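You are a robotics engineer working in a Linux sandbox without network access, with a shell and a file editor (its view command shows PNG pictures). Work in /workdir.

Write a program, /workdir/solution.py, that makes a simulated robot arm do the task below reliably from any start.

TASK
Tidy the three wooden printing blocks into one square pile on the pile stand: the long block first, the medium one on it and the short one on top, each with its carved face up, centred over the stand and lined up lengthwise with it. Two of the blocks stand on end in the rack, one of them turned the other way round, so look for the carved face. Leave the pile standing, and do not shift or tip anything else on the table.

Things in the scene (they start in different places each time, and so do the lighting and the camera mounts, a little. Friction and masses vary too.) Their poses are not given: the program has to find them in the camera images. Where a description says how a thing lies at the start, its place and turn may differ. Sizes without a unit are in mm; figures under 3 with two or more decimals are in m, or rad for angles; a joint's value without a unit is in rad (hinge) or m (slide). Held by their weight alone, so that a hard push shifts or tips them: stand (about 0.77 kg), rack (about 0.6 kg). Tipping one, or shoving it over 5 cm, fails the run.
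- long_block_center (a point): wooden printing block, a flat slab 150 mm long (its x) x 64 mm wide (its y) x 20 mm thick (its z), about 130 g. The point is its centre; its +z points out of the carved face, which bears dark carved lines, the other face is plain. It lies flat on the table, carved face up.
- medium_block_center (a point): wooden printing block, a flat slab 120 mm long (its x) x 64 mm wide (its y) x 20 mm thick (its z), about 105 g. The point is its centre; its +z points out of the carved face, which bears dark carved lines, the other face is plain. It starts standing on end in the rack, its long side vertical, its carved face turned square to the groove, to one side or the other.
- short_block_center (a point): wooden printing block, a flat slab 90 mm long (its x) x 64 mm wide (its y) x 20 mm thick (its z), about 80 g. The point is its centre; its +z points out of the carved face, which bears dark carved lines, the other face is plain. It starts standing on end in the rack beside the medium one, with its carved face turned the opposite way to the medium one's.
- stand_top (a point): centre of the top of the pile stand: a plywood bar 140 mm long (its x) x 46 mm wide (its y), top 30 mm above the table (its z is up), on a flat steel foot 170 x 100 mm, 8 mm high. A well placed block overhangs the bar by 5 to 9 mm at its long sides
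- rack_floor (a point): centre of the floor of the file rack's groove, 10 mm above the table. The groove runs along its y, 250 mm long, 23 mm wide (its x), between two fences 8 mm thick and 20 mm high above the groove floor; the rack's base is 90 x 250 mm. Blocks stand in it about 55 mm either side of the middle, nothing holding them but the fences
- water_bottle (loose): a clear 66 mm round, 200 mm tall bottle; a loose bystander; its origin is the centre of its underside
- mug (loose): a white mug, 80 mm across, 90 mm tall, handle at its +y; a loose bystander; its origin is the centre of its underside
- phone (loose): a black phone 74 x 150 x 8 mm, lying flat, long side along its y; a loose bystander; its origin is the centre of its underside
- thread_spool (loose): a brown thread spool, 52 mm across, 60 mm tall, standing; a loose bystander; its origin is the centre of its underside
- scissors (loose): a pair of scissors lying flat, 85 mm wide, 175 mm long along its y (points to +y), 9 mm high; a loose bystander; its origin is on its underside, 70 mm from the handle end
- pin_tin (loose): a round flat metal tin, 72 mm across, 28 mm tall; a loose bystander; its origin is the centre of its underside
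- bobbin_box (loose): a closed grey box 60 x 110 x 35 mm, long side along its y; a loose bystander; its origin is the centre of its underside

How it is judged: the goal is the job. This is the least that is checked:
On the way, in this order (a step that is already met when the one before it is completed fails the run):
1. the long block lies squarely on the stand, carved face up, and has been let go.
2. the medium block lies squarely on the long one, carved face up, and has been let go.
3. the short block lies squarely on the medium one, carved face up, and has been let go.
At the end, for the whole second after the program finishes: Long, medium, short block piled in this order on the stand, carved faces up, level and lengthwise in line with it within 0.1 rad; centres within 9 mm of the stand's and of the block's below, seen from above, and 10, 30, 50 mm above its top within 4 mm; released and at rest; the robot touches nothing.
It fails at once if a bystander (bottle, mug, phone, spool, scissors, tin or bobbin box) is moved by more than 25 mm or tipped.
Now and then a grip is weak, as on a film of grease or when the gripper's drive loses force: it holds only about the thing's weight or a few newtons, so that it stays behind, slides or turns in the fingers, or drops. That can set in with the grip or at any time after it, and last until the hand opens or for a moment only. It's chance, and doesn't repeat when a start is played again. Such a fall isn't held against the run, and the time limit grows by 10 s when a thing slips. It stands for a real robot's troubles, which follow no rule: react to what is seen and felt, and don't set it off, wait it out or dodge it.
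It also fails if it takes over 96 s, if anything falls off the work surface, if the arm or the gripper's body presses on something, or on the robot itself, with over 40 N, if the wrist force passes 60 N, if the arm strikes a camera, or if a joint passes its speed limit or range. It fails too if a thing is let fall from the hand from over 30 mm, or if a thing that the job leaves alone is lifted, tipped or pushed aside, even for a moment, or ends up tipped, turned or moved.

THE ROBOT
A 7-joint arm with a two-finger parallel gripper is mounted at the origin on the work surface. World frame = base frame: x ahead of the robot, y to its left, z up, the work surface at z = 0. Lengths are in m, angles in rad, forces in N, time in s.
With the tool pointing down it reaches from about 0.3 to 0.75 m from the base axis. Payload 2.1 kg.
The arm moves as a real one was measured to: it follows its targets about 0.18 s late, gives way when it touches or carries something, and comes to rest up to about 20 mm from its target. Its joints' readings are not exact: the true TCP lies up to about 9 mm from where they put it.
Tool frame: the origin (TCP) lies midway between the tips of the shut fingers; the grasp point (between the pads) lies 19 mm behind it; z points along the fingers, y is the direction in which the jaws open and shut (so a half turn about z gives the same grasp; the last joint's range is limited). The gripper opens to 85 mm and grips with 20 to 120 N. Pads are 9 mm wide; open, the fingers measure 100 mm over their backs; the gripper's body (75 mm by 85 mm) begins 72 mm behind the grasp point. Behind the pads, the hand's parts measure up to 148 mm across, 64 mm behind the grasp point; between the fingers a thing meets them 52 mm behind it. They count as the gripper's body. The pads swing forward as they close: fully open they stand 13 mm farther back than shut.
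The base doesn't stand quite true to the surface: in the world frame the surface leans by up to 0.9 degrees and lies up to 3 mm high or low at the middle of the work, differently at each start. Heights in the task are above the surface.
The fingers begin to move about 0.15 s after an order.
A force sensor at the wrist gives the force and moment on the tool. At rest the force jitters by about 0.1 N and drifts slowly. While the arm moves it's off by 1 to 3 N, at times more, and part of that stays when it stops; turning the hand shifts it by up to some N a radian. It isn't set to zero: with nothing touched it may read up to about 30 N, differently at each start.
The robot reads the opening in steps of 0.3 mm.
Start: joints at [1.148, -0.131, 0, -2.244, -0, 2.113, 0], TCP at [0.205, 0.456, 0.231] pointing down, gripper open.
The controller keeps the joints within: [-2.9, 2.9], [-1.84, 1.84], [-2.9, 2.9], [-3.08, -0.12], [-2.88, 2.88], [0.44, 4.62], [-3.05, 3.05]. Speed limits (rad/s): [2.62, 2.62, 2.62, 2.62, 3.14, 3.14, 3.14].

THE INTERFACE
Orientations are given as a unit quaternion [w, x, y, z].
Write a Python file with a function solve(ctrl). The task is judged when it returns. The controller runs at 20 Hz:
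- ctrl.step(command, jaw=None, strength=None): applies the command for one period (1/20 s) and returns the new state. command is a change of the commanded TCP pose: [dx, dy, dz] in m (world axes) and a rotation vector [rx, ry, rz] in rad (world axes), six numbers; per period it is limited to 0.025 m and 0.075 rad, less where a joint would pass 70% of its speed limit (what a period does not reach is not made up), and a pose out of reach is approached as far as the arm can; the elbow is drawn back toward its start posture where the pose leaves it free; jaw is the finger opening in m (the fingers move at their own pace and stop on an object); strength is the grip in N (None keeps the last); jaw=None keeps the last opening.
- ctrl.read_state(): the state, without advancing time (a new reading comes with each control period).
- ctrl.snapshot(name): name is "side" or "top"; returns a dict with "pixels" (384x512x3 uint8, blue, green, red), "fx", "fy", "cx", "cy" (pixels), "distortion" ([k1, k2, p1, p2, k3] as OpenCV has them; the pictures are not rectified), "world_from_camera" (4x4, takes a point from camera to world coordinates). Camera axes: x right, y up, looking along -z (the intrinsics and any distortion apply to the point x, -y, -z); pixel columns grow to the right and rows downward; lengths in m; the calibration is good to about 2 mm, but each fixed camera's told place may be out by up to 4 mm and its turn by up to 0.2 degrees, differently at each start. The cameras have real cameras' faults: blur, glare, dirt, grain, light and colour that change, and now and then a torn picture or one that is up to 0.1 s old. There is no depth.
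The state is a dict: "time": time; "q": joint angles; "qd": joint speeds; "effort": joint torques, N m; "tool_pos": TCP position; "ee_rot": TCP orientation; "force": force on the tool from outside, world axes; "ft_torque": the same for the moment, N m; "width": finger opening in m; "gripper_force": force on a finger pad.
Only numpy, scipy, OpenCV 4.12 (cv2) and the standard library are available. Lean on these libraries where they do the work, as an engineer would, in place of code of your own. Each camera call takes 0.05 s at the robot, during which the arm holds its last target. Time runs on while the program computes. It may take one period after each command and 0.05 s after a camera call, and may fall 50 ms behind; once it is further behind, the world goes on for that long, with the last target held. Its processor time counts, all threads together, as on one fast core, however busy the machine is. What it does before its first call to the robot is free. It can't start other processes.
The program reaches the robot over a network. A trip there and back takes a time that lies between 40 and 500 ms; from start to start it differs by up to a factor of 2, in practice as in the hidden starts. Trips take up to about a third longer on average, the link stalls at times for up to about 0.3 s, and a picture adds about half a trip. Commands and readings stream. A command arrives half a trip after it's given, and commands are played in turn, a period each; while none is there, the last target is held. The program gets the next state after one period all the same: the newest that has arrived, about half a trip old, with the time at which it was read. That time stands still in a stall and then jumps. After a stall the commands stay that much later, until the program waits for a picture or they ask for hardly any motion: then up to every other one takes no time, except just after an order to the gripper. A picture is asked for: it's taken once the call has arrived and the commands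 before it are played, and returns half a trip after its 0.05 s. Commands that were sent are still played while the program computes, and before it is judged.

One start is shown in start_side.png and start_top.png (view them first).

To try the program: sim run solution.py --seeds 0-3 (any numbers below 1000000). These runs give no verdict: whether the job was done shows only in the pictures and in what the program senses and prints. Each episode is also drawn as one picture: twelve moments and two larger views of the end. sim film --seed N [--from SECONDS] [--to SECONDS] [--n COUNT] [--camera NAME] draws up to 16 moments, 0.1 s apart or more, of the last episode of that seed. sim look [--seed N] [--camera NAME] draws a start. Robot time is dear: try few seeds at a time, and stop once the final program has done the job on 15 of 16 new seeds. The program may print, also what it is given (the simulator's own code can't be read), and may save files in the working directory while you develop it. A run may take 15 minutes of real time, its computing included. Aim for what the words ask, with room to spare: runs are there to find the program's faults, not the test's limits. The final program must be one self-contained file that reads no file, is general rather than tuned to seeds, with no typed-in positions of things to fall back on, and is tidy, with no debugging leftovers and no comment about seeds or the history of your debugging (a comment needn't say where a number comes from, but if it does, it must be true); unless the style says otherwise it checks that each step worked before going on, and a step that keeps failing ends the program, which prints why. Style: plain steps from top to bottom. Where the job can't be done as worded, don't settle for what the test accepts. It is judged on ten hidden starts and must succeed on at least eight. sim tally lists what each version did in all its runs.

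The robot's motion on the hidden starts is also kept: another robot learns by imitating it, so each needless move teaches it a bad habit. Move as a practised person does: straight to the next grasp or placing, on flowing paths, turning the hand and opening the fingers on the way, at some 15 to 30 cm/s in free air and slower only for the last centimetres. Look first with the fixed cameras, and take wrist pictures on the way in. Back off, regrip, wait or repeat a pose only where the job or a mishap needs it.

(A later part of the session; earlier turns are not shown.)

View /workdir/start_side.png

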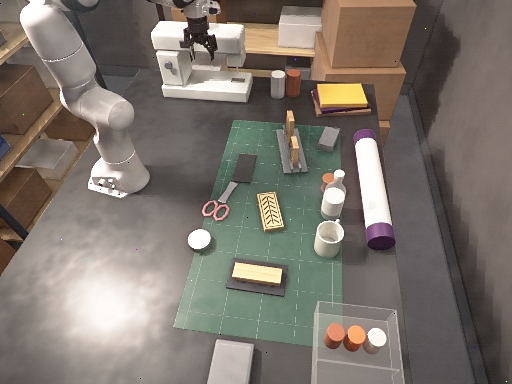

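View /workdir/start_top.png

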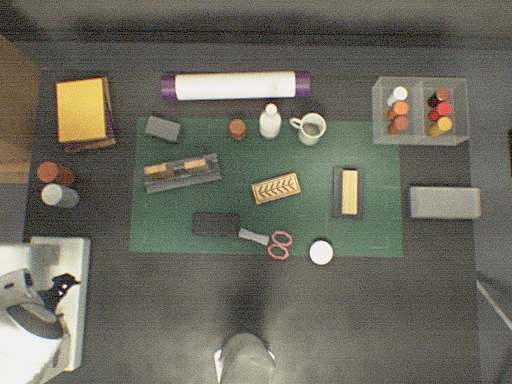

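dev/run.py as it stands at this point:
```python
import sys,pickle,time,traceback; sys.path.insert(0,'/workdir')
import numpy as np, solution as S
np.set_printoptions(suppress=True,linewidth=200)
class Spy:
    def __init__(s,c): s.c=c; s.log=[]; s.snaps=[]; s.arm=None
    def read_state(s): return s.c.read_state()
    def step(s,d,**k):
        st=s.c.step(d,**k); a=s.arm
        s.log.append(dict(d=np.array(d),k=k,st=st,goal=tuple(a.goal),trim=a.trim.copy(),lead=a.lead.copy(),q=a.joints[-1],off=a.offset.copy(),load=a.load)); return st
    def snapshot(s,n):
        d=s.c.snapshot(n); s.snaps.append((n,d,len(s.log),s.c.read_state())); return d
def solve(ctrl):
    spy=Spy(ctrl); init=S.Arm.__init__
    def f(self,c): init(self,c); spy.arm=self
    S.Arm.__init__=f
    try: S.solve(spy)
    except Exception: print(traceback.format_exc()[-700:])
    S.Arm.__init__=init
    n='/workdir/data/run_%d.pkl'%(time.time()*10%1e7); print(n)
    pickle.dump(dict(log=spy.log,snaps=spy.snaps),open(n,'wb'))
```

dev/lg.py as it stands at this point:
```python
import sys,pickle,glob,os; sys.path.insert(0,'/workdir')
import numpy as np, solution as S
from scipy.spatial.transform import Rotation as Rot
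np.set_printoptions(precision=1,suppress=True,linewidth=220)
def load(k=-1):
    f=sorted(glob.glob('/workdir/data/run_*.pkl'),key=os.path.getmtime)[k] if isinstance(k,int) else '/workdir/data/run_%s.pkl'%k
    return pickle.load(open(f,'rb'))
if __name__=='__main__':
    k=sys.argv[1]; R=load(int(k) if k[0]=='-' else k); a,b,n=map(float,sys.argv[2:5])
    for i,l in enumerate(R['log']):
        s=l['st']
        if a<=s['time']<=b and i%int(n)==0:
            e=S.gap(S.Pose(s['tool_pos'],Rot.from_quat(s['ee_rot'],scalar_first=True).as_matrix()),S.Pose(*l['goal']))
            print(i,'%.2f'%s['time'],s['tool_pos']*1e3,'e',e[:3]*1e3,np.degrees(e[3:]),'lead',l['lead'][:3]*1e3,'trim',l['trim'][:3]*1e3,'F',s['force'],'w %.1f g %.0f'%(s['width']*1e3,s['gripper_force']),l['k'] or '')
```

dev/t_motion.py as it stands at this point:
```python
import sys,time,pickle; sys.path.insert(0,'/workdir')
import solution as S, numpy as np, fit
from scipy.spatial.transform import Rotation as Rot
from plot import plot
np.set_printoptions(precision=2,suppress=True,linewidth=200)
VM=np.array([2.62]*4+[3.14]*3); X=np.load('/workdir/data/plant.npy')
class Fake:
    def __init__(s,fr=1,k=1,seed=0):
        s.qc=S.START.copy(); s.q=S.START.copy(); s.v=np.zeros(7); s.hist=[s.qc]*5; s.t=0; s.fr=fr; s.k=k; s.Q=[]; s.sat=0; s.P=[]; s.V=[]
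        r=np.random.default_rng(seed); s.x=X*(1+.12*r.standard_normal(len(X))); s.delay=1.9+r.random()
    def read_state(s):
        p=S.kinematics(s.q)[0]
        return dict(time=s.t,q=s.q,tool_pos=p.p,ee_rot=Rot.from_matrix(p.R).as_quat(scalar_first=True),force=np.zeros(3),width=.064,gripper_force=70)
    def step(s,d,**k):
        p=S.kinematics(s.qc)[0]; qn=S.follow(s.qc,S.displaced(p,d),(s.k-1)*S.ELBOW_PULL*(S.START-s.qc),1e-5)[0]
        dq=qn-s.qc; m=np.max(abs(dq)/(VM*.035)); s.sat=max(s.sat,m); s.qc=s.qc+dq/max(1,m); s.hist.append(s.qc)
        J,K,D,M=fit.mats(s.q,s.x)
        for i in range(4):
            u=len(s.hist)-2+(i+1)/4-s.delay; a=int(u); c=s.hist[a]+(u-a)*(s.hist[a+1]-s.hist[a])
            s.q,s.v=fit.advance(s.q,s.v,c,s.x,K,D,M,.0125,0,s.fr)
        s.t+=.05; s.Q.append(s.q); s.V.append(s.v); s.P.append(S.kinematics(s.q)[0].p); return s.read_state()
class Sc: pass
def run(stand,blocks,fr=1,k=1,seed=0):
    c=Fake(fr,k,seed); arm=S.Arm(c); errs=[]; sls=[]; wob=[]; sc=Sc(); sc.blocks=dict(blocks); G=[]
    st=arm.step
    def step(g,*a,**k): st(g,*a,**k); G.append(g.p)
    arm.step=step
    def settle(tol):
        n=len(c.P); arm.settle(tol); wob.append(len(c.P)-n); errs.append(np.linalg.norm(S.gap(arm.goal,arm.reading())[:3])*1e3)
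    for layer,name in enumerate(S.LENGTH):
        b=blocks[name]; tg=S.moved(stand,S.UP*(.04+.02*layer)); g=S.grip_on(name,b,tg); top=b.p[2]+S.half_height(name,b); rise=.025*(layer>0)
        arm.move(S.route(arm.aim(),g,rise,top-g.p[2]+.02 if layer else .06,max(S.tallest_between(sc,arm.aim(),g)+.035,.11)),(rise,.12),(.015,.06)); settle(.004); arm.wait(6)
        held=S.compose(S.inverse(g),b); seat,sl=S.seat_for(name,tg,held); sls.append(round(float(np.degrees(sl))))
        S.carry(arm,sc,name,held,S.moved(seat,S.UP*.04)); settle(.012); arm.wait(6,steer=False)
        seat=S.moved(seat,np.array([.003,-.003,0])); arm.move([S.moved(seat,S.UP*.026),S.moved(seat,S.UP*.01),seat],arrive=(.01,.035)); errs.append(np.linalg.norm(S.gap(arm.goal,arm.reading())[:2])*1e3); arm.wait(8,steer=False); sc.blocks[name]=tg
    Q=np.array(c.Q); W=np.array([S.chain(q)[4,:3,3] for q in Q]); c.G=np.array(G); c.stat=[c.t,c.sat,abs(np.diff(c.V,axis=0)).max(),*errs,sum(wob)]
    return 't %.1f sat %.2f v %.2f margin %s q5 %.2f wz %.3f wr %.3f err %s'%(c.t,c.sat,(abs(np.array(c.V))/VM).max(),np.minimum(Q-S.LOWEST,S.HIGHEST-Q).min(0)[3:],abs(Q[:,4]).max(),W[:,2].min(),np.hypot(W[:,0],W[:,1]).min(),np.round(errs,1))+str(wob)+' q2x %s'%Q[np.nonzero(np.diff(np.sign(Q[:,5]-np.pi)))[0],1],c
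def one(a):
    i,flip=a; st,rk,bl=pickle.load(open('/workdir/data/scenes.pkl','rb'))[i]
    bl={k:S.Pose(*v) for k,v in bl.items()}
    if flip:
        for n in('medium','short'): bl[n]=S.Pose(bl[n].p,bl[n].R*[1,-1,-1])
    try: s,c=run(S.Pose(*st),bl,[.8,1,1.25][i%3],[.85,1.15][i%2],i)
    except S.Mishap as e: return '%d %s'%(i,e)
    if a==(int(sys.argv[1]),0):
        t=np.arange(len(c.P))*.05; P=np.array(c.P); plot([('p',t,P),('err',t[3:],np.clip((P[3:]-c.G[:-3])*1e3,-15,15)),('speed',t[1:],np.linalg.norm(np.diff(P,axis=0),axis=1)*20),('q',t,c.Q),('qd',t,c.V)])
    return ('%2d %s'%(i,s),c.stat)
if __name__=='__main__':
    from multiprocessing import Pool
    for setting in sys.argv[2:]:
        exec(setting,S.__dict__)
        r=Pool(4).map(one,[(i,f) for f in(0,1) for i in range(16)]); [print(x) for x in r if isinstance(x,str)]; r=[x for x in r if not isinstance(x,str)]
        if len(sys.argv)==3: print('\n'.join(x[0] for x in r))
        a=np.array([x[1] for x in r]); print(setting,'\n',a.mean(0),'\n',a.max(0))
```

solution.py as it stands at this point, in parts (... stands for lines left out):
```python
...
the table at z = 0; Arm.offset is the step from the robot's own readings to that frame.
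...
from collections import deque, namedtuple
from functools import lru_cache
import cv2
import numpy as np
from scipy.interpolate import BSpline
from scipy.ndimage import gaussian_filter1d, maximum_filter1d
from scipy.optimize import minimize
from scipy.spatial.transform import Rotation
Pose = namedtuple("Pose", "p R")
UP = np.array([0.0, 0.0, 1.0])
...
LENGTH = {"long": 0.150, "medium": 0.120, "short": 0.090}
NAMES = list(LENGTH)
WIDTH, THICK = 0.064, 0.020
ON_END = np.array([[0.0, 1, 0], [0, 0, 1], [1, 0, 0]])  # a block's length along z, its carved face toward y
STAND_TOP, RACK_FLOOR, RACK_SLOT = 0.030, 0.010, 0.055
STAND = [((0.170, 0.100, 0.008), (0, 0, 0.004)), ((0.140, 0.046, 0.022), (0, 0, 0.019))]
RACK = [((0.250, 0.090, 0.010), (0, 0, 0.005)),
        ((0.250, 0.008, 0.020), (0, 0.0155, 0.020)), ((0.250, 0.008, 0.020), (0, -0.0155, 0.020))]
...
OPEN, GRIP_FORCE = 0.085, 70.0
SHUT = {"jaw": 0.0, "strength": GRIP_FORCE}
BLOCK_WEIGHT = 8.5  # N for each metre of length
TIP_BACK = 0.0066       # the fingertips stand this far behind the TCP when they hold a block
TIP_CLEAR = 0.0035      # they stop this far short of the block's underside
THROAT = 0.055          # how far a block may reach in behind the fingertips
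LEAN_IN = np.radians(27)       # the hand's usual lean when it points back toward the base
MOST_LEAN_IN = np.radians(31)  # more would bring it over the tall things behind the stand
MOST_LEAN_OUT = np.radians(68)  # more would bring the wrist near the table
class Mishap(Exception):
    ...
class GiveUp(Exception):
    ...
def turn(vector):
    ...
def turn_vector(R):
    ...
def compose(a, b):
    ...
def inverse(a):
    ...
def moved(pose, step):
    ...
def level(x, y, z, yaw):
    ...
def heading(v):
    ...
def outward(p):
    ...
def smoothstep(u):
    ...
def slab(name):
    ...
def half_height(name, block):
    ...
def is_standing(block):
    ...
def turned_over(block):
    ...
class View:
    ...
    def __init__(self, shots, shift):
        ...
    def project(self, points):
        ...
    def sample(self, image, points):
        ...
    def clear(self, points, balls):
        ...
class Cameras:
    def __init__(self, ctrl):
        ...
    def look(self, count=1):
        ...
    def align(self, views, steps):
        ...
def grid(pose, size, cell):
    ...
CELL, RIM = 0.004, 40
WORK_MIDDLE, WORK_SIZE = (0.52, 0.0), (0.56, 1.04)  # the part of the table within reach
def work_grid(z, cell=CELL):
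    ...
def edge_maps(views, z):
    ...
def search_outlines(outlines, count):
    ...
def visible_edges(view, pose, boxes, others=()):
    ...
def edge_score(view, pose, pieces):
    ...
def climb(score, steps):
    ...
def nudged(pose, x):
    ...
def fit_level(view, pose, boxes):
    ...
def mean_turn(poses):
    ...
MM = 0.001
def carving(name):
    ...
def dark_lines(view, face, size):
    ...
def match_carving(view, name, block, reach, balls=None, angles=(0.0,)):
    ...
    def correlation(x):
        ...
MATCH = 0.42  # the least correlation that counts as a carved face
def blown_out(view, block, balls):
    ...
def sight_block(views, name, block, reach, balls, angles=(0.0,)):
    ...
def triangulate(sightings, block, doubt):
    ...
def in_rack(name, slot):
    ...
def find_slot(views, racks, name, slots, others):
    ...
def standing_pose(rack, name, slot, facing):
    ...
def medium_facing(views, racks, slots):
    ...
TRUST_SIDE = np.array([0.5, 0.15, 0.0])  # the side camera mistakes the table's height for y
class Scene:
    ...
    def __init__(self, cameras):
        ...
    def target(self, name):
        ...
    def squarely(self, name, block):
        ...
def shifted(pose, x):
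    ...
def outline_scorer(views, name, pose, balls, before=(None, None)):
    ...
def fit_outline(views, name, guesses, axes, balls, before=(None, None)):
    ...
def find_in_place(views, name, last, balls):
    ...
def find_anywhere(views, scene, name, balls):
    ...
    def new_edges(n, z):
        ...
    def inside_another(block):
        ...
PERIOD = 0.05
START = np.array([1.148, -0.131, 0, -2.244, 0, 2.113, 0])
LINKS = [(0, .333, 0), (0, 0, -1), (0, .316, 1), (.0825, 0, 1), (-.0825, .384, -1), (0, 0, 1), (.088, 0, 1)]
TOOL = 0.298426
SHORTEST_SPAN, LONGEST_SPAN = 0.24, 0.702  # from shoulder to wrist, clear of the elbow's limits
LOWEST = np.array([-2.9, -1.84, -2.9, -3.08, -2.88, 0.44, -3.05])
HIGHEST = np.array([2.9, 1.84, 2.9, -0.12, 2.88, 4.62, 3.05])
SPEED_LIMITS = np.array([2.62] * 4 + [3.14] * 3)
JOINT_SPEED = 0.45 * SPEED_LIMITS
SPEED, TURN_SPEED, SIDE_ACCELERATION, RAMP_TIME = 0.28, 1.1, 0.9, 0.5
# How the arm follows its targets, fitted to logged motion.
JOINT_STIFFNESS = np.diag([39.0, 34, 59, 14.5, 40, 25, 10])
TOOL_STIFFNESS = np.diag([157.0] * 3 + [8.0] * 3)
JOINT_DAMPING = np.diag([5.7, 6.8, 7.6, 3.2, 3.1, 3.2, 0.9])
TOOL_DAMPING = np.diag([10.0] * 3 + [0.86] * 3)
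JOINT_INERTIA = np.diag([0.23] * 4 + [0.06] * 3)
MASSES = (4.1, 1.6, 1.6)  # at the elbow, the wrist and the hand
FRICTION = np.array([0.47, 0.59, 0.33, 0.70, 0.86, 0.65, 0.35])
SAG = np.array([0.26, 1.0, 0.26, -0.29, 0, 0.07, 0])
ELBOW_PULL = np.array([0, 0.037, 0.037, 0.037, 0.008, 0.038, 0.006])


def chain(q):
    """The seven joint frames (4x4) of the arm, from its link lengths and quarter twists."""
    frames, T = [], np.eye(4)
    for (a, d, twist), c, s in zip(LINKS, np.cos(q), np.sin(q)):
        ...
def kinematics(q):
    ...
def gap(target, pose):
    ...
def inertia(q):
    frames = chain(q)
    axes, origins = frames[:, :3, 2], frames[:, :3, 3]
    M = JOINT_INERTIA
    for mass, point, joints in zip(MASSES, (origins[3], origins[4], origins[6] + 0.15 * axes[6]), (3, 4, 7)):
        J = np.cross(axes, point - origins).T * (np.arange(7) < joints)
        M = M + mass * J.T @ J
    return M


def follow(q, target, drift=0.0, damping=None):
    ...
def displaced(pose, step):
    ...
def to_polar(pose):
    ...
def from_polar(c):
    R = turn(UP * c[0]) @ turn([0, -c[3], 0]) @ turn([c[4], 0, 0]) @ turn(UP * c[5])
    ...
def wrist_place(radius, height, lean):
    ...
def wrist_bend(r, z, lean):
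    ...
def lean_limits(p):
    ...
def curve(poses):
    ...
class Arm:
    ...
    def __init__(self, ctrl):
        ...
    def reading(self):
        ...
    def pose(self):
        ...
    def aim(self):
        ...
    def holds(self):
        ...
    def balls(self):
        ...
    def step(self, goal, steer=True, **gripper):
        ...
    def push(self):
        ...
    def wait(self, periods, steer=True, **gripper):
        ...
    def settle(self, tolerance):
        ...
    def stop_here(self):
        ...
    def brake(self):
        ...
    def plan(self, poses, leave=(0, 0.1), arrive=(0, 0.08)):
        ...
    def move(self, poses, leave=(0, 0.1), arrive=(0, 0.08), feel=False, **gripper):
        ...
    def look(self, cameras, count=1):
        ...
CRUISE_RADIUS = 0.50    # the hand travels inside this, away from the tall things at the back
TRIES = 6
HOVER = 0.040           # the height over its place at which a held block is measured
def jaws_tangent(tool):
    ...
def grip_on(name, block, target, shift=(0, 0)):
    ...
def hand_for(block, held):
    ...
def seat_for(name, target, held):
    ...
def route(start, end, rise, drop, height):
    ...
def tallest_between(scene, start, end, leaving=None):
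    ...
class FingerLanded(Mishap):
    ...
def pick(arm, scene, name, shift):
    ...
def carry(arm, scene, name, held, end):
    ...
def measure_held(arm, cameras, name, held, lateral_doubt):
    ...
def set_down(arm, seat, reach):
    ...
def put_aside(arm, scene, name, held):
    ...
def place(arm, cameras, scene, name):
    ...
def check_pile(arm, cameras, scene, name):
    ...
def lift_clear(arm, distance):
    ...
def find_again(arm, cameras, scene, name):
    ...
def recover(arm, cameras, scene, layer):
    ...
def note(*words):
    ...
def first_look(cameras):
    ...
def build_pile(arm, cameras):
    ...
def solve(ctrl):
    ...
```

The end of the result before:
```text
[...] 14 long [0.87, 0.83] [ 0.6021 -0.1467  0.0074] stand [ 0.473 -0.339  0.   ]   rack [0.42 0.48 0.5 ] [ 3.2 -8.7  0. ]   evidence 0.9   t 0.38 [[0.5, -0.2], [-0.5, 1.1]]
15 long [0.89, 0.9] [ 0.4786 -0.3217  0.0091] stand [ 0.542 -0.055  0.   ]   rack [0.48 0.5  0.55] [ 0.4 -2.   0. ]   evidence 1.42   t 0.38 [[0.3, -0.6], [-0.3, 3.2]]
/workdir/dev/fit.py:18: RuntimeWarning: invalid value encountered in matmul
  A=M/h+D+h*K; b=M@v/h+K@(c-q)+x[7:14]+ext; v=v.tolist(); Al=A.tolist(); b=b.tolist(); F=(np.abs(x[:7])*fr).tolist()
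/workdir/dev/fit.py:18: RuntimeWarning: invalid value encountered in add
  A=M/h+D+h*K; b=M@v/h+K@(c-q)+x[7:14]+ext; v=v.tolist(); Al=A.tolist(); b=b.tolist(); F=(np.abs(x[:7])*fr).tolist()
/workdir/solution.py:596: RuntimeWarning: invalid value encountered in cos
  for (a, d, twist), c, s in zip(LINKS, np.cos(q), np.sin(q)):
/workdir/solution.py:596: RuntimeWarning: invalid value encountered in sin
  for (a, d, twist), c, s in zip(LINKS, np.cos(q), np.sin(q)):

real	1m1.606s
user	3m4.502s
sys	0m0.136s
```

```bash
cd /workdir; python3 - <<'E'
s=open('solution.py').read()
i=s.index("JOINT_STIFFNESS ="); j=s.index("ELBOW_PULL =")
s=s[:i]+'''JOINT_STIFFNESS = np.diag([93.0, 49.5, 123, 18.7, 103, 53.4, 19.2])
TOOL_STIFFNESS = np.diag([220.0] * 3 + [11.3] * 3)
JOINT_DAMPING = np.diag([12.0, 8.8, 15.8, 4.2, 9.7, 5.6, 2.1])
TOOL_DAMPING = np.diag([16.0] * 3 + [1.8] * 3)
JOINT_INERTIA = 0.15 * np.eye(7)
ELBOW_MASS, HAND_MASS = 7.8, 3.8
FRICTION = np.array([0.79, 1.06, 0.75, 0.88, 2.15, 1.27, 0.64])
SAG = np.array([0.5, 1.43, 0.2, -0.45, 0.11, 0.06, 0.04])
'''+s[j:]
s=s.replace("for mass, point, joints in zip(MASSES, (origins[3], origins[4], origins[6] + 0.15 * axes[6]), (3, 4, 7)):","for mass, point, joints in ((ELBOW_MASS, origins[3], 3), (HAND_MASS, origins[6] + 0.15 * axes[6], 7)):")
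open('solution.py','w').write(s)
import numpy as np
x=np.load('data/plant.npy'); x[32:35]=3.5,0,1.75; np.save('data/plant.npy',x)
E
wc solution.py; cd dev; OMP_NUM_THREADS=1 python3 t_motion.py 3 pass | cut -c1-150| tail -36; cd ..; sim run dev/run.py --seeds 16-19
```

```text
 1208  7581 57342 solution.py
 0 t 24.7 sat 0.69 v 0.45 margin [0.13 2.57 0.11 2.21] q5 0.31 wz 0.112 wr 0.203 err [0.7 1.2 0.2 2.3 2.3 0.7 1.  2.8 0.7][1, 2, 2, 4, 2, 4] q2x [-0.1
 1 t 25.5 sat 0.97 v 0.46 margin [0.22 2.64 0.14 2.55] q5 0.24 wz 0.111 wr 0.244 err [0.8 1.6 0.8 3.2 2.4 0.8 0.4 0.8 3.3][3, 6, 3, 7, 2, 5] q2x [-0.1
 2 t 26.0 sat 0.90 v 0.45 margin [0.19 2.59 0.11 2.76] q5 0.29 wz 0.119 wr 0.240 err [2.3 2.3 0.8 4.  2.8 1.2 0.6 3.  2.8][2, 4, 4, 12, 2, 7] q2x [-0.
 3 t 25.6 sat 0.86 v 0.45 margin [0.29 2.31 0.21 2.75] q5 0.57 wz 0.107 wr 0.262 err [1.6 2.1 0.9 1.8 3.9 0.7 1.3 1.7 2.4][3, 4, 2, 5, 2, 5] q2x [-0.1
 4 t 26.7 sat 0.91 v 0.45 margin [0.25 2.16 0.28 2.21] q5 0.72 wz 0.111 wr 0.249 err [1.2 1.9 0.5 2.7 3.2 0.9 1.4 3.2 0.8][2, 2, 1, 4, 2, 4] q2x [-0.0
 5 t 27.1 sat 0.80 v 0.45 margin [0.3  2.49 0.3  2.63] q5 0.39 wz 0.109 wr 0.290 err [1.3 3.5 1.3 3.6 8.  2.8 1.1 6.7 4.9][3, 5, 2, 6, 4, 7] q2x [-0.2
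 6 t 26.1 sat 0.83 v 0.48 margin [0.17 2.59 0.13 2.76] q5 0.29 wz 0.106 wr 0.215 err [1.5 2.2 0.3 3.7 6.9 2.7 0.4 1.8 6.3][3, 3, 14, 5, 1, 3] q2x [-0.
 7 t 26.9 sat 0.69 v 0.45 margin [0.12 1.42 0.11 2.27] q5 1.46 wz 0.111 wr 0.204 err [0.6 1.7 0.3 0.5 4.3 0.9 1.1 3.2 1. ][1, 2, 1, 4, 1, 4] q2x [-0.3
 8 t 24.4 sat 0.77 v 0.46 margin [0.12 2.48 0.12 2.8 ] q5 0.40 wz 0.133 wr 0.213 err [0.4 0.8 1.5 2.3 4.7 2.  0.9 3.9 1.7][2, 2, 1, 1, 1, 3] q2x [-0.1
 9 t 26.0 sat 0.97 v 0.48 margin [0.29 2.41 0.29 2.75] q5 0.47 wz 0.108 wr 0.261 err [1.8 2.3 0.9 2.2 4.6 0.7 3.2 3.4 2.1][4, 2, 2, 3, 5, 3] q2x [-0.1
10 t 28.0 sat 0.90 v 0.60 margin [0.22 1.26 0.09 2.19] q5 1.62 wz 0.115 wr 0.246 err [0.7 1.  0.4 1.6 3.3 0.8 2.1 1.1 1. ][2, 4, 1, 3, 3, 5] q2x [-0.2
11 t 25.5 sat 0.91 v 0.46 margin [0.12 2.58 0.12 2.91] q5 0.30 wz 0.110 wr 0.193 err [3.1 3.1 1.6 1.8 1.6 1.2 2.8 2.1 0.3][2, 4, 2, 7, 2, 3] q2x [-0.1
12 t 25.0 sat 0.88 v 0.46 margin [0.22 2.35 0.2  2.5 ] q5 0.53 wz 0.108 wr 0.262 err [1.2 1.6 1.  2.1 4.3 0.3 1.2 1.6 4.3][2, 2, 2, 2, 2, 3] q2x [-0.2
13 t 27.4 sat 0.92 v 0.50 margin [0.28 1.52 0.28 2.32] q5 1.36 wz 0.107 wr 0.260 err [1.4 2.5 0.7 2.3 6.8 3.7 1.1 2.9 2.2][4, 6, 3, 7, 3, 7] q2x [-0.1
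14 t 27.6 sat 0.90 v 0.48 margin [0.2  1.38 0.1  2.24] q5 1.50 wz 0.102 wr 0.249 err [1.7 2.  0.2 3.1 3.2 0.9 2.  0.6 2.8][3, 4, 3, 4, 4, 3] q2x [-0.1
15 t 25.1 sat 0.73 v 0.45 margin [0.21 2.27 0.22 2.72] q5 0.61 wz 0.105 wr 0.257 err [1.7 3.1 1.2 3.  2.6 0.9 1.1 1.1 2.7][2, 2, 2, 2, 2, 3] q2x [-0.2
 0 t 24.9 sat 0.97 v 0.46 margin [0.15 2.36 0.17 2.21] q5 0.52 wz 0.132 wr 0.237 err [0.7 1.2 0.2 1.  1.7 1.6 2.6 2.9 0.8][1, 2, 1, 5, 2, 4] q2x [-0.2
 1 t 25.5 sat 1.01 v 0.52 margin [0.21 2.37 0.18 2.55] q5 0.51 wz 0.124 wr 0.258 err [0.8 1.6 0.8 0.6 0.6 1.  2.7 2.6 0.8][3, 6, 2, 5, 3, 7] q2x [-0.1
 2 t 25.9 sat 0.86 v 0.46 margin [0.23 2.26 0.14 2.77] q5 0.62 wz 0.121 wr 0.249 err [2.3 2.3 0.8 2.9 4.6 2.5 3.7 2.3 2.2][2, 4, 1, 4, 2, 7] q2x [-0.1
 3 t 25.7 sat 0.88 v 0.46 margin [0.26 2.29 0.25 2.75] q5 0.59 wz 0.120 wr 0.283 err [1.6 2.1 0.9 1.8 1.9 1.2 2.1 3.4 0.9][3, 4, 2, 4, 2, 4] q2x [-0.1
 4 t 26.6 sat 0.91 v 0.47 margin [0.27 2.13 0.31 2.21] q5 0.75 wz 0.126 wr 0.286 err [1.2 1.9 0.5 1.7 3.  1.5 2.  3.1 1.1][2, 2, 1, 4, 2, 3] q2x [-0.1
 5 t 27.1 sat 1.04 v 0.46 margin [0.28 2.51 0.37 2.63] q5 0.37 wz 0.123 wr 0.291 err [ 1.3  3.5  1.3  2.   6.5  5.6  3.6 10.5  4. ][3, 5, 3, 6, 2, 6] 
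 6 t 25.4 sat 0.91 v 0.47 margin [0.16 2.59 0.14 2.76] q5 0.29 wz 0.122 wr 0.221 err [1.5 2.2 0.3 0.6 2.  2.3 3.5 7.1 2.5][3, 3, 1, 3, 2, 3] q2x [-0.2
 7 t 27.0 sat 0.80 v 0.48 margin [0.13 1.46 0.25 2.27] q5 1.42 wz 0.131 wr 0.240 err [0.6 1.7 0.3 1.5 1.3 0.4 1.  3.1 0.8][1, 2, 2, 2, 1, 6] q2x [-0.3
 8 t 24.6 sat 0.68 v 0.46 margin [0.11 2.59 0.11 2.8 ] q5 0.29 wz 0.145 wr 0.202 err [0.4 0.8 1.5 2.6 4.5 3.3 2.9 3.7 1.7][2, 2, 1, 3, 2, 4] q2x [-0.2
 9 t 25.8 sat 0.83 v 0.46 margin [0.26 2.42 0.28 2.75] q5 0.46 wz 0.124 wr 0.283 err [1.8 2.3 0.9 1.9 2.1 1.5 2.1 4.4 0.9][4, 2, 1, 3, 2, 3] q2x [-0.1
10 t 28.2 sat 0.95 v 0.65 margin [0.19 1.27 0.18 2.19] q5 1.61 wz 0.120 wr 0.258 err [0.7 1.  0.4 1.4 1.  0.9 1.3 2.8 0.9][2, 4, 2, 4, 2, 4] q2x [-0.1
11 t 25.2 sat 0.69 v 0.45 margin [0.12 2.65 0.14 2.91] q5 0.23 wz 0.124 wr 0.197 err [3.1 3.1 1.6 1.3 1.3 1.1 3.  2.7 0.8][2, 4, 2, 4, 2, 3] q2x [-0.2
12 t 25.2 sat 0.95 v 0.47 margin [0.25 2.36 0.24 2.5 ] q5 0.52 wz 0.123 wr 0.275 err [1.2 1.6 1.  1.2 1.7 0.9 1.9 5.2 0.4][2, 2, 2, 3, 2, 4] q2x [-0.2
13 t 27.4 sat 0.92 v 0.50 margin [0.26 1.55 0.35 2.32] q5 1.33 wz 0.120 wr 0.282 err [1.4 2.5 0.7 2.1 2.9 0.7 1.  5.5 2.6][4, 6, 5, 7, 3, 6] q2x [-0.1
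14 t 27.4 sat 0.83 v 0.47 margin [0.2  1.43 0.16 2.24] q5 1.45 wz 0.118 wr 0.258 err [1.7 2.  0.2 0.5 1.5 1.3 3.6 3.8 0.8][3, 4, 2, 4, 2, 4] q2x [-0.1
15 t 25.1 sat 0.95 v 0.46 margin [0.26 2.28 0.28 2.72] q5 0.60 wz 0.120 wr 0.268 err [1.7 3.1 1.2 1.1 1.3 0.5 2.7 3.5 0.9][2, 2, 1, 2, 2, 2] q2x [-0.1
pass 
 [26.06  0.87  0.52  1.38  2.06  0.8   2.01  3.21  1.49  1.92  3.33  1.92 19.03] 
 [28.15  1.04  0.75  3.09  3.47  1.58  3.96  8.03  5.59  3.68 10.54  6.35 31.  ]
seed 16: ran (66.64 s, 2.01 s of it while the program computed)
  peaks (forces smoothed over 0.04 s; joint_speed as a share of its limit): {'wrist_N': 13.7, 'joint_speed': 0.53}
  printed:
      long [0.88, 0.89] [ 0.5695 -0.1564  0.0085] stand [ 0.456 -0.389  0.   ]
      rack [0.46 0.46 0.57] [-0.4 -6.1  0. ]
      evidence 0.41
    long 0.0
      table touch 8.8 [-0.0011 -0.0001  0.0088 -0.0064 -0.0009  0.0013]
      grip 60.9 79 [ 0.0004  0.0005  0.0001  0.001  -0.0016  0.0017]
      sight long [(0.0, [0.0, 0.0], 0.0), (0.91, [-1.9, 4.2], -1.0)]
      hover miss [-1.7  3.8 -0.4]
      seat [-0.0004 -0.0012  0.0034  0.001  -0.0018 -0.0025]
      sight long [(0.0, [0.0, 0.0], 0.0), (0.94, [0.8, 0.5], -0.0)]
    medium 10.7
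      grip 62.6 76 [-0.001  -0.0006 -0.0013  0.0022  0.0006 -0.0027]
      sight medium [(0.87, [-1.2, 1.6], -0.9), (0.91, [1.8, -1.7], -0.4)]
      hover miss [-0.1  0.4  4.5]
      seat [ 0.0006 -0.0014  0.0005  0.0001  0.0039  0.0013]
      sight medium [(0.85, [-0.1, 2.2], -1.1), (0.94, [-0.6, 2.7], -0.7)]
    short 20.8
      grip 60.2 79 [-0.      0.0002 -0.0001 -0.0016 -0.0036  0.0016]
      sight short [(0.0, [0.0, 0.0], 0.0), (0.0, [0.0, 0.0], 0.0)]
      sight short [(0.0, [0.0, 0.0], 0.0), (0.0, [0.0, 0.0], 0.0)]
      in hand 0.25 [ 0.028 -0.007 -0.022  0.082  0.338 -0.   ]
      sight short [(0.0, [0.0, 0.0], 0.0), (0.0, [0.0, 0.0], 0.0)]
      hover miss [-2.7 -6.7 -2.8]
      sight short [(0.0, [0.0, 0.0], 0.0), (0.35, [12.3, -2.0], -0.5)]
      sight short [(0.0, [0.0, 0.0], 0.0), (0.35, [12.3, -2.0], -0.7)]
      in hand 0.31 [-0.002  0.001  0.02  -0.291 -1.207  0.004]
      sight short [(0.0, [0.0, 0.0], 0.0), (0.15, [-2.8, 10.5], 15.3)]
    short block: it has turned in the fingers 33.2
      seat [ 0.0015  0.0012  0.0076  0.0033 -0.0022  0.003 ]
      in place 0.23
      in place 0.34
      found [ 0.571 -0.149  0.045] [ 1. -0. -0.]
      sight medium [(0.87, [0.2, -0.8], -0.0), (0.93, [-0.3, 0.2], 0.4)]
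      found [ 0.456 -0.391  0.059] [0. 0. 1.]
    short 41.6
      grip 0.0 0 [ 0.0005  0.002  -0.0006  0.0048  0.005   0.0087]
    short block: the fingers did not close on the block 46.3
      in place 0.41
      found [ 0.571 -0.148  0.045] [ 1. -0. -0.]
      sight medium [(0.86, [-0.1, -0.3], -0.1), (0.93, [-0.1, 0.3], 0.5)]
      found [ 0.456 -0.391  0.059] [0. 0. 1.]
    short 47.5
      grip 0.0 0 [-0.0007 -0.     -0.0003 -0.0002  0.0002 -0.0073]
    short block: the fingers did not close on the block 51.0
      in place 0.38
      found [ 0.571 -0.149  0.045] [ 1. -0. -0.]
      sight medium [(0.86, [0.1, -0.1], 0.2), (0.93, [0.2, 0.2], 0.6)]
      found [ 0.456 -0.391  0.059] [0. 0. 1.]
    short 52.3
      grip 0.0 0 [-0.0006  0.0005 -0.0002 -0.0002 -0.0006  0.0024]
    short block: the fingers did not close on the block 55.8
      in place 0.4
      found [ 0.571 -0.149  0.045] [ 1. -0. -0.]
      sight medium [(0.85, [-0.2, -0.3], 0.0), (0.93, [0.1, 0.1], 0.5)]
      found [ 0.456 -0.391  0.059] [0. 0. 1.]
    short 57.0
      grip 0.0 0 [-0.0007 -0.     -0.0001  0.0013 -0.0017  0.0004]
    short block: the fingers did not close on the block 60.5
      in place 0.39
      found [ 0.571 -0.149  0.045] [ 1. -0. -0.]
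      sight medium [(0.86, [-0.1, -0.1], -0.3), (0.9, [0.3, 0.2], 0.3)]
      found [ 0.456 -0.391  0.059] [0. 0. 1.]
    short 61.7
      grip 0.0 0 [-0.0006  0.     -0.0001  0.0001 -0.0009  0.0001]
    short block: the fingers did not close on the block 65.2
    Stopped: the short block went wrong 6 times.
    /workdir/data/run_2199196.pkl
seed 17: ran (34.28 s, 0.91 s of it while the program computed)
  peaks (forces smoothed over 0.04 s; joint_speed as a share of its limit): {'wrist_N': 15.17, 'joint_speed': 0.46}
  printed:
      long [0.9, 0.91] [ 0.4631 -0.403   0.0084] stand [ 0.514 -0.154  0.   ]
      rack [0.49 0.5  0.54] [-1.6  1.3  0. ]
      evidence 0.18
    long 0.0
      table touch 3.1 [ 0.001   0.0027  0.0031 -0.0024 -0.0007  0.0051]
      grip 61.2 69 [ 0.0025  0.0018 -0.0003  0.0002 -0.0003  0.0022]
      sight long [(0.0, [0.0, 0.0], 0.0), (0.77, [-0.8, -2.8], -1.1)]
      hover miss [-1.  -2.3  0.4]
      seat [-0.0007 -0.0003  0.0014  0.0003  0.0018  0.0015]
      sight long [(0.0, [0.0, 0.0], 0.0), (0.74, [0.6, -0.4], -0.6)]
    medium 13.1
      grip 62.6 76 [-0.0009 -0.0021 -0.0014  0.0012  0.0002 -0.0053]
      sight medium [(0.89, [4.0, 0.4], 0.2), (0.85, [9.3, -7.6], 0.9)]
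      hover miss [ 5.9 -0.2  9.1]
      seat [ 0.0003  0.0007  0.0004  0.0001 -0.0032  0.002 ]
      sight medium [(0.88, [0.5, -0.1], 0.7), (0.82, [1.8, -0.6], 0.9)]
    short 21.9
      grip 59.9 77 [ 0.0002 -0.0003  0.0001  0.0004  0.0009 -0.0027]
      sight short [(0.0, [0.0, 0.0], 0.0), (0.86, [-5.6, -2.8], -0.9)]
      hover miss [-6.2 -0.9 -2.3]
      seat [-0.0011  0.0013  0.0013  0.0028 -0.0007 -0.001 ]
      sight short [(0.0, [0.0, 0.0], 0.0), (0.84, [1.8, -3.7], -1.3)]
      sight short [(0.0, [0.0, 0.0], 0.0), (0.8, [1.8, -3.7], -1.3)]
    The pile stands.
    /workdir/data/run_2198900.pkl
seed 18: ran (41.18 s, 0.94 s of it while the program computed)
  peaks (forces smoothed over 0.04 s; joint_speed as a share of its limit): {'wrist_N': 16.49, 'joint_speed': 0.54}
  printed:
      long [0.86, 0.85] [ 0.5908 -0.0345  0.013 ] stand [ 0.544 -0.313  0.   ]
      rack [0.41 0.44 0.49] [0.2 3.8 0. ]
      evidence 4.68
    long 0.0
      table touch 4.9 [-0.0005  0.0006  0.0049 -0.0045 -0.0022  0.0037]
      grip 60.9 78 [ 0.0006  0.002   0.0003  0.0018 -0.0006  0.003 ]
      sight long [(0.0, [0.0, 0.0], 0.0), (0.88, [-0.5, -2.4], -0.4)]
      hover miss [-0.6 -2.2  0.3]
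      seat [-0.0009 -0.0003  0.0018 -0.0013 -0.0006  0.003 ]
      sight long [(0.0, [0.0, 0.0], 0.0), (0.88, [1.5, -0.4], -0.2)]
    medium 10.9
      grip 62.6 77 [-0.0015 -0.0008 -0.0033  0.0009  0.0032 -0.0022]
      sight medium [(0.91, [0.4, 3.0], -0.7), (0.92, [3.1, -1.6], -0.2)]
      hover miss [1.7 1.6 5.5]
      seat [-0.0004 -0.      0.     -0.0004  0.0025  0.0003]
      sight medium [(0.9, [0.2, 0.5], -0.7), (0.93, [0.3, -0.3], -0.1)]
    short 20.9
    short block: the hand bumped into something 24.4
      in place 0.22
      in place 0.41
      found [0.568 0.136 0.057] [1. 0. 0.]
      sight medium [(0.89, [-0.1, 0.3], -0.0), (0.9, [-0.1, -0.4], 0.6)]
      found [ 0.543 -0.313  0.06 ] [0. 0. 1.]
    short 29.0
      grip 60.2 77 [-0.      0.0002 -0.     -0.0073  0.0075  0.0004]
      sight short [(0.0, [0.0, 0.0], 0.0), (0.9, [-2.6, -1.5], 0.1)]
      hover miss [-3.  -0.7 -1.3]
      seat [ 0.0002 -0.0008  0.007  -0.0042  0.0028  0.0036]
      sight short [(0.0, [0.0, 0.0], 0.0), (0.89, [1.3, -2.3], -0.3)]
      sight short [(0.0, [0.0, 0.0], 0.0), (0.84, [1.2, -2.4], 0.2)]
    The pile stands.
    /workdir/data/run_2198958.pkl
seed 19: ran (51.92 s, 2.68 s of it while the program computed)
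  peaks (forces smoothed over 0.04 s; joint_speed as a share of its limit): {'wrist_N': 15.52, 'joint_speed': 0.56}
  printed:
      long [0.89, 0.87] [ 0.5576 -0.1197  0.0115] stand [ 0.422 -0.308  0.   ]
      rack [0.42 0.5  0.56] [0.3 1.7 0. ]
      evidence 1.35
    long 0.0
      table touch 3.3 [-0.0006  0.0008  0.0033 -0.0049 -0.0013  0.003 ]
      grip 60.5 79 [ 0.0008  0.0018  0.      0.0023 -0.0016  0.0028]
      sight long [(0.0, [0.0, 0.0], 0.0), (0.92, [-0.6, -5.5], -0.3)]
      hover miss [-0.9 -5.   0.5]
      seat [-0.0026 -0.001  -0.0009 -0.0016  0.0033 -0.0018]
      sight long [(0.0, [0.0, 0.0], 0.0), (0.93, [0.7, 1.8], -0.4)]
    medium 10.2
      grip 62.2 76 [-0.0004 -0.0002 -0.0012  0.003   0.0017 -0.0018]
      sight medium [(0.91, [5.6, 1.4], 0.0), (0.93, [9.6, -2.4], 0.5)]
      hover miss [6.6 0.3 5.6]
      seat [-0.0001 -0.0002 -0.001  -0.     -0.0025  0.0011]
      sight medium [(0.9, [-1.5, 0.8], 0.1), (0.86, [0.3, 1.7], 0.2)]
    short 20.8
    short block: the hand bumped into something 24.4
      in place 0.43
      found [0.536 0.166 0.056] [1. 0. 0.]
      sight medium [(0.9, [0.8, -0.6], -0.0), (0.92, [0.8, 0.5], 0.1)]
      found [ 0.421 -0.309  0.06 ] [0. 0. 1.]
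    short 25.0
      grip 61.2 74 [ 0.0002 -0.0004 -0.0011 -0.0005  0.0037 -0.0038]
      sight short [(0.0, [0.0, 0.0], 0.0), (0.0, [0.0, 0.0], 0.0)]
      sight short [(0.0, [0.0, 0.0], 0.0), (0.0, [0.0, 0.0], 0.0)]
      in hand 0.33 [-0.006  0.003 -0.009  0.198  0.448 -0.   ]
      sight short [(0.0, [0.0, 0.0], 0.0), (0.0, [0.0, 0.0], 0.0)]
      hover miss [-0.2  0.6  0.2]
      sight short [(0.0, [0.0, 0.0], 0.0), (0.42, [2.2, 7.5], 5.7)]
      sight short [(0.0, [0.0, 0.0], 0.0), (0.42, [2.1, 8.0], 5.3)]
      in hand 0.39 [ 0.018 -0.008 -0.004 -0.491 -1.108  0.006]
      sight short [(0.0, [0.0, 0.0], 0.0), (0.07, [9.9, -0.5], -6.2)]
    short block: it has turned in the fingers 34.0
      seat [ 0.0001  0.0002 -0.0098  0.0015  0.0035  0.0019]
      in place 0.32
      in place 0.29
      anywhere [(np.float64(0.47), [0.538, -0.116, 0.012], [-0.03, -0.1, 0.99]), (np.float64(0.29), [0.36, -0.149, 0.063], [0.6, -0.04, 0.8]), (np.float64(0.26), [0.339, -0.164, 0.051], [0.82, -0.11, 0.56]), (np.float64(0.07), [0.302, 0.003, 0.088], [0.34, 0.01, 0.94]), (np.float64(0.26), [0.472, -0.335, 0.046], [1.0, 0.0, 0.0]), (np.float64(0.11), [0.51, -0.168, 0.048], [1.0, 0.0, 0.0])]
      sight short [(0.84, [-0.4, 0.0], 0.2), (0.78, [-0.8, -0.1], -1.0)]
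      found [ 0.538 -0.116  0.012] [-0.03 -0.1   0.99]
      sight medium [(0.9, [-0.1, -0.3], -0.0), (0.91, [0.3, 0.4], 0.1)]
      found [ 0.421 -0.309  0.059] [0. 0. 1.]
    short 42.5
      grip 60.9 78 [ 0.0001 -0.0014  0.0012 -0.0008 -0.0009 -0.0023]
      sight short [(0.0, [0.0, 0.0], 0.0), (0.84, [-2.6, -1.4], -2.2)]
      hover miss [-2.8 -1.   0.4]
      seat [-0.0023 -0.0005  0.0025  0.0001  0.0006 -0.0059]
      sight short [(0.0, [0.0, 0.0], 0.0), (0.92, [2.2, 3.2], -0.7)]
      sight short [(0.0, [0.0, 0.0], 0.0), (0.92, [1.9, 3.3], -0.4)]
    The pile stands.
    /workdir/data/run_2199130.pkl
seed 16 drawn, picture: /workdir/pics/film_25_16.png
seed 17 drawn, picture: /workdir/pics/film_25_17.png
seed 18 drawn, picture: /workdir/pics/film_25_18.png
seed 19 drawn, picture: /workdir/pics/film_25_19.png
4 run
```

```bash
cd /workdir; python3 dev/lg.py 2198958 23.2 24.6 1; python3 dev/lg.py 2199130 23.4 24.4 1; sim film --seed 18 --from 23.2 --to 24.6 --n 6; sim film --seed 16 --from 28 --to 47 --n 16; cat > dev/sn.py <<'E'
from lg import *; import cv2
R=load(sys.argv[1]); t0,t1=map(float,sys.argv[2:4]); ims=[]
for n,d,i,s in R['snaps']:
    if t0<=s['time']<=t1 and (len(sys.argv)<5 or n==sys.argv[4]):
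        v=S.View([d],np.zeros(3)); c=v.project(s['tool_pos']).astype(int); im=np.pad(d['pixels'],((70,70),(70,70),(0,0)))[c[1]:c[1]+140,c[0]:c[0]+140]
        im=cv2.resize(im,None,fx=3.4,fy=3.4,interpolation=cv2.INTER_CUBIC); cv2.putText(im,'%.1f'%s['time'],(5,20),0,.7,(0,255,255),2); ims.append(im)
ims=ims[:12]; ims+=[ims[0]*0]*(-len(ims)%4); cv2.imwrite('/workdir/pics/z%s.png'%sys.argv[1],np.vstack([np.hstack(ims[i:i+4]) for i in range(0,len(ims),4)]))
E
cd dev; python3 sn.py 2199196 26 34
```

```text
395 23.23 [571.   91.2 146.7] e [  3.3 -49.2   6.8] [-0.7  0.3 -5. ] lead [ 11.5  17.4 -13.5] trim [-0.9 -0.8  0.3] F [-2.4 -4.3  0.6] w 85.2 g 0 
396 23.27 [571.2 104.4 146.4] e [  3.6 -42.4  10.9] [-0.7  0.3 -4.3] lead [ 11.5  11.2 -18. ] trim [-0.9 -0.8  0.3] F [-1.8 -4.7  1. ] w 85.2 g 0 
397 23.31 [571.3 112.8 145.8] e [  3.9 -38.3  16.3] [-0.7  0.3 -3.9] lead [ 11.7   5.2 -21.6] trim [-1.  -0.8  0.3] F [-1.3 -3.5  1.1] w 85.2 g 0 
398 23.37 [571.4 126.  144. ] e [  4.  -27.7  21.8] [-0.7  0.3 -2.8] lead [ 12.5   1.1 -24.1] trim [-1.  -0.8  0.3] F [-1.5 -4.3  1.2] w 85.2 g 0 
399 23.43 [571.1 137.  140.6] e [  3.8 -18.   26.6] [-0.7  0.4 -1.8] lead [ 13.1  -0.7 -24.2] trim [-1.1 -0.8  0.3] F [-2.6 -4.6  1.9] w 85.2 g 0 
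400 23.47 [570.6 143.3 136.5] e [  3.3 -12.2  31.1] [-0.6  0.5 -1.1] lead [ 13.2  -1.5 -21.8] trim [-1.2 -0.8  0.3] F [-2.1 -4.3  1.7] w 85.2 g 0 
401 23.52 [570.  149.9 130.3] e [ 2.7 -5.8 33.2] [-0.4  0.5 -0.5] lead [ 12.8  -1.9 -17.7] trim [-1.3 -0.8  0.3] F [-2.8 -3.5  2.3] w 85.2 g 0 
402 23.57 [569.7 153.1 124. ] e [ 2.4 -2.6 34.4] [-0.3  0.4 -0.3] lead [ 12.   -2.2 -12.7] trim [-1.4 -0.8  0.3] F [-1.1 -4.1  2.6] w 85.2 g 0 
403 23.62 [569.4 154.5 117.8] e [ 2.1 -1.2 34.6] [-0.2  0.3 -0.2] lead [11.  -2.4 -8.4] trim [-1.4 -0.8  0.3] F [-1.9 -4.5  2.4] w 85.2 g 0 
404 23.68 [569.1 155.4 108.5] e [ 1.8 -0.3 30.5] [-0.1  0.2 -0.1] lead [10.1 -2.3 -5.6] trim [-1.5 -0.8  0.3] F [-1.7 -4.3  1.5] w 85.2 g 0 
405 23.72 [570.6 155.4 106.9] e [ 3.3 -0.3 33.3] [ 0.1 -0.8 -0.1] lead [ 9.3 -2.2 -4.4] trim [-1.5 -0.8  0.3] F [-2.6 -5.8  9.3] w 85.2 g 3 
406 23.77 [573.  155.2 106.9] e [ 5.7 -0.6 36.9] [ 0.4 -2.2 -0.3] lead [ 8.6 -2.  -3.9] trim [-1.6 -0.8  0.3] F [-3.  -5.3 11.5] w 85.2 g 5 
407 23.82 [574.4 155.2 106.9] e [ 7.1 -0.6 40. ] [ 0.5 -3.  -0.3] lead [ 8.1 -1.8 -3.2] trim [-1.9 -0.8  0.3] F [-3.2 -5.4 11.9] w 85.2 g 6 
408 23.86 [575.5 155.3 106.8] e [ 8.2 -0.5 42.6] [ 0.6 -3.6 -0.3] lead [ 7.6 -1.6 -2.1] trim [-2.2 -0.8 -0.2] F [-3.  -4.9 12.8] w 85.2 g 6 
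409 23.93 [577.1 155.6 106.7] e [ 9.8 -0.2 44.6] [ 0.6 -4.3 -0.3] lead [ 7.2 -1.5 -0.6] trim [-2.7 -0.8 -1.2] F [-3.  -5.2 13.2] w 85.2 g 6 
410 23.97 [578.  155.7 106.7] e [10.8 -0.  46.1] [ 0.6 -4.6 -0.3] lead [ 6.7 -1.4  1. ] trim [-3.3 -0.8 -2.8] F [-2.6 -5.  13.9] w 85.2 g 7 
411 24.02 [579.1 155.9 106.6] e [11.8  0.2 47. ] [ 0.6 -5.  -0.3] lead [ 6.2 -1.4  2.4] trim [-4.1 -0.8 -4.9] F [-2.7 -5.  15.4] w 85.2 g 7 
412 24.07 [580.2 156.  106.5] e [ 1.1  0.1 -0.1] [ 0.6 -5.3 -0.3] lead [ 3.6 -0.6  4.1] trim [-5.  -0.8 -7.5] F [-2.6 -4.9 16.1] w 85.2 g 8 
413 24.12 [580.9 156.1 106.4] e [ 1.8  0.2 -0.2] [ 0.6 -5.4 -0.3] lead [ 3.5 -1.   5. ] trim [-5.  -0.8 -7.5] F [-2.6 -4.7 16.8] w 85.2 g 8 
414 24.18 [581.7 156.1 106.3] e [ 2.6  0.2 -0.3] [ 0.5 -5.6 -0.3] lead [ 3.5 -0.8  5.6] trim [-5.  -0.8 -7.5] F [-2.4 -4.7 17.8] w 85.2 g 8 
415 24.23 [582.2 156.  106.6] e [3.2 0.1 0. ] [ 0.5 -5.6 -0.3] lead [ 3.4 -0.7  6.4] trim [-5.  -0.8 -7.5] F [-2.5 -4.5 14.3] w 85.2 g 7 
416 24.27 [582.7 156.1 106.9] e [3.6 0.2 0.3] [ 0.4 -5.6 -0.3] lead [ 3.4 -0.6  7. ] trim [-5.  -0.8 -7.5] F [-4.  -5.3 11.3] w 85.2 g 6 
417 24.32 [584.1 157.3 107.6] e [5.  1.4 1. ] [ 0.5 -4.9 -0.2] lead [ 3.4 -0.5  7.3] trim [-5.  -0.8 -7.5] F [-3.3 -4.5  7.4] w 85.2 g 3 
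418 24.37 [585.5 158.1 108. ] e [6.5 2.2 1.4] [ 0.6 -4.1 -0.2] lead [ 3.4 -0.5  7.6] trim [-5.  -0.8 -7.5] F [-3.3 -4.3  5.2] w 85.2 g 2 
419 24.43 [587.  158.5 108.4] e [7.9 2.6 1.8] [ 0.6 -3.  -0.2] lead [ 3.4 -0.4  7.8] trim [-5.  -0.8 -7.5] F [-2.3 -4.4  3.8] w 85.2 g 1 
404 23.43 [539.4 136.8 141.6] e [  5.6 -38.8   8.8] [-0.2  0.2 -2.9] lead [  9.8  10.7 -14.8] trim [-0.6 -0.5  1. ] F [-1.6 -5.6  7. ] w 85.2 g 0 
405 23.48 [537.7 151.9 140.6] e [  4.7 -29.1  13. ] [-0.1  0.2 -2.2] lead [ 11.3   6.9 -19.7] trim [-0.6 -0.5  1. ] F [-1.7 -6.6  6.3] w 85.2 g 0 
406 23.53 [536.3 163.3 139. ] e [  3.9 -21.1  18. ] [-0.   0.2 -1.7] lead [ 12.3   5.  -22.9] trim [-0.6 -0.5  1. ] F [-3.3 -5.7  6.5] w 85.2 g 0 
407 23.57 [535.4 171.3 136.8] e [  3.3 -14.9  23.7] [-0.   0.2 -1.2] lead [ 12.8   4.3 -23.7] trim [-0.6 -0.5  0.9] F [-3.1 -6.1  5.5] w 85.2 g 0 
408 23.63 [534.5 180.2 132.2] e [ 2.6 -7.  27.6] [-0.1  0.1 -0.6] lead [ 12.8   4.1 -22.1] trim [-0.6 -0.5  0.9] F [-2.9 -6.1  6.9] w 85.2 g 0 
409 23.68 [534.3 185.  126.8] e [ 2.4 -2.5 30.6] [-0.1  0.1 -0.3] lead [ 12.6   3.9 -18.4] trim [-0.6 -0.5  0.9] F [-2.9 -5.7  6.9] w 85.2 g 0 
410 23.73 [534.4 187.6 120. ] e [ 2.5 -0.  31.8] [-0.2 -0.  -0.3] lead [ 11.9   3.7 -13.5] trim [-0.7 -0.6  0.8] F [-2.3 -6.   7.6] w 85.2 g 0 
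411 23.77 [534.7 189.  113.8] e [ 2.8  1.4 32.6] [-0.2 -0.1 -0.2] lead [10.8  3.5 -8.5] trim [-0.7 -0.7  0.8] F [-2.5 -5.5  7.3] w 85.2 g 0 
412 23.82 [534.9 190.1 105.9] e [ 3.1  2.5 30.5] [-0.  -0.2 -0.1] lead [ 9.8  3.3 -4.8] trim [-0.8 -0.8  0.8] F [-2.8 -6.2  6.6] w 85.2 g 0 
413 23.88 [537.6 190.1 105.1] e [ 5.7  2.5 34.5] [ 0.1 -1.7 -0.1] lead [ 9.   3.1 -3. ] trim [-0.9 -0.9  0.8] F [-3.6 -5.6 15.8] w 85.2 g 5 
414 23.93 [539.6 190.3 105.3] e [ 7.7  2.7 38.7] [ 0.2 -2.9  0. ] lead [ 8.4  2.9 -2.5] trim [-1.1 -1.   0.8] F [-3.6 -6.1 17.1] w 85.2 g 6 
415 23.98 [541.1 190.6 105.4] e [ 9.2  3.  42.2] [ 0.3 -3.9  0.1] lead [ 7.9  2.8 -2.1] trim [-1.3 -1.1  0.8] F [-3.8 -5.3 18.2] w 85.2 g 6 
416 24.02 [542.1 190.8 105.4] e [10.2  3.2 45.1] [ 0.3 -4.5  0.2] lead [ 7.5  2.8 -1.4] trim [-1.7 -1.2  0.4] F [-3.5 -5.4 18.8] w 85.2 g 6 
417 24.07 [543.  191.1 105.4] e [0.9 0.3 0. ] [ 0.3 -4.9  0.3] lead [1.6 3.7 6.6] trim [-2.3 -1.4 -0.5] F [-3.3 -5.7 19.5] w 85.2 g 7 
418 24.12 [544.1 191.5 105.4] e [2.  0.7 0. ] [ 0.3 -5.4  0.3] lead [2.1 1.5 7.2] trim [-2.3 -1.4 -0.5] F [-2.9 -5.9 20.8] w 85.2 g 7 
419 24.18 [545.  191.9 105.5] e [2.9 1.1 0. ] [ 0.3 -5.8  0.4] lead [1.8 1.5 7.7] trim [-2.3 -1.4 -0.5] F [-3.2 -5.7 21.4] w 85.2 g 8 
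420 24.23 [545.8 192.3 105.9] e [3.7 1.5 0.5] [ 0.4 -5.9  0.4] lead [1.8 1.6 7. ] trim [-2.3 -1.4 -0.5] F [-3.  -6.  17.3] w 85.2 g 6 
421 24.27 [546.6 193.4 106.4] e [4.5 2.6 1. ] [ 0.5 -5.7  0.4] lead [1.6 1.4 6.6] trim [-2.3 -1.4 -0.5] F [-3.7 -7.2 14.6] w 85.2 g 5 
422 24.33 [548.8 194.5 106.9] e [6.6 3.7 1.4] [ 0.6 -4.9  0.5] lead [1.  1.1 6.5] trim [-2.3 -1.4 -0.5] F [-3.7 -7.4  9.9] w 85.2 g 3 
423 24.38 [550.3 194.9 106.9] e [8.1 4.1 1.5] [ 0.6 -3.9  0.6] lead [0.5 1.  6.5] trim [-2.3 -1.4 -0.5] F [-3.4 -6.8  9. ] w 85.2 g 1 
picture: /workdir/pics/part_0_18.png
picture: /workdir/pics/part_1_16.png
```

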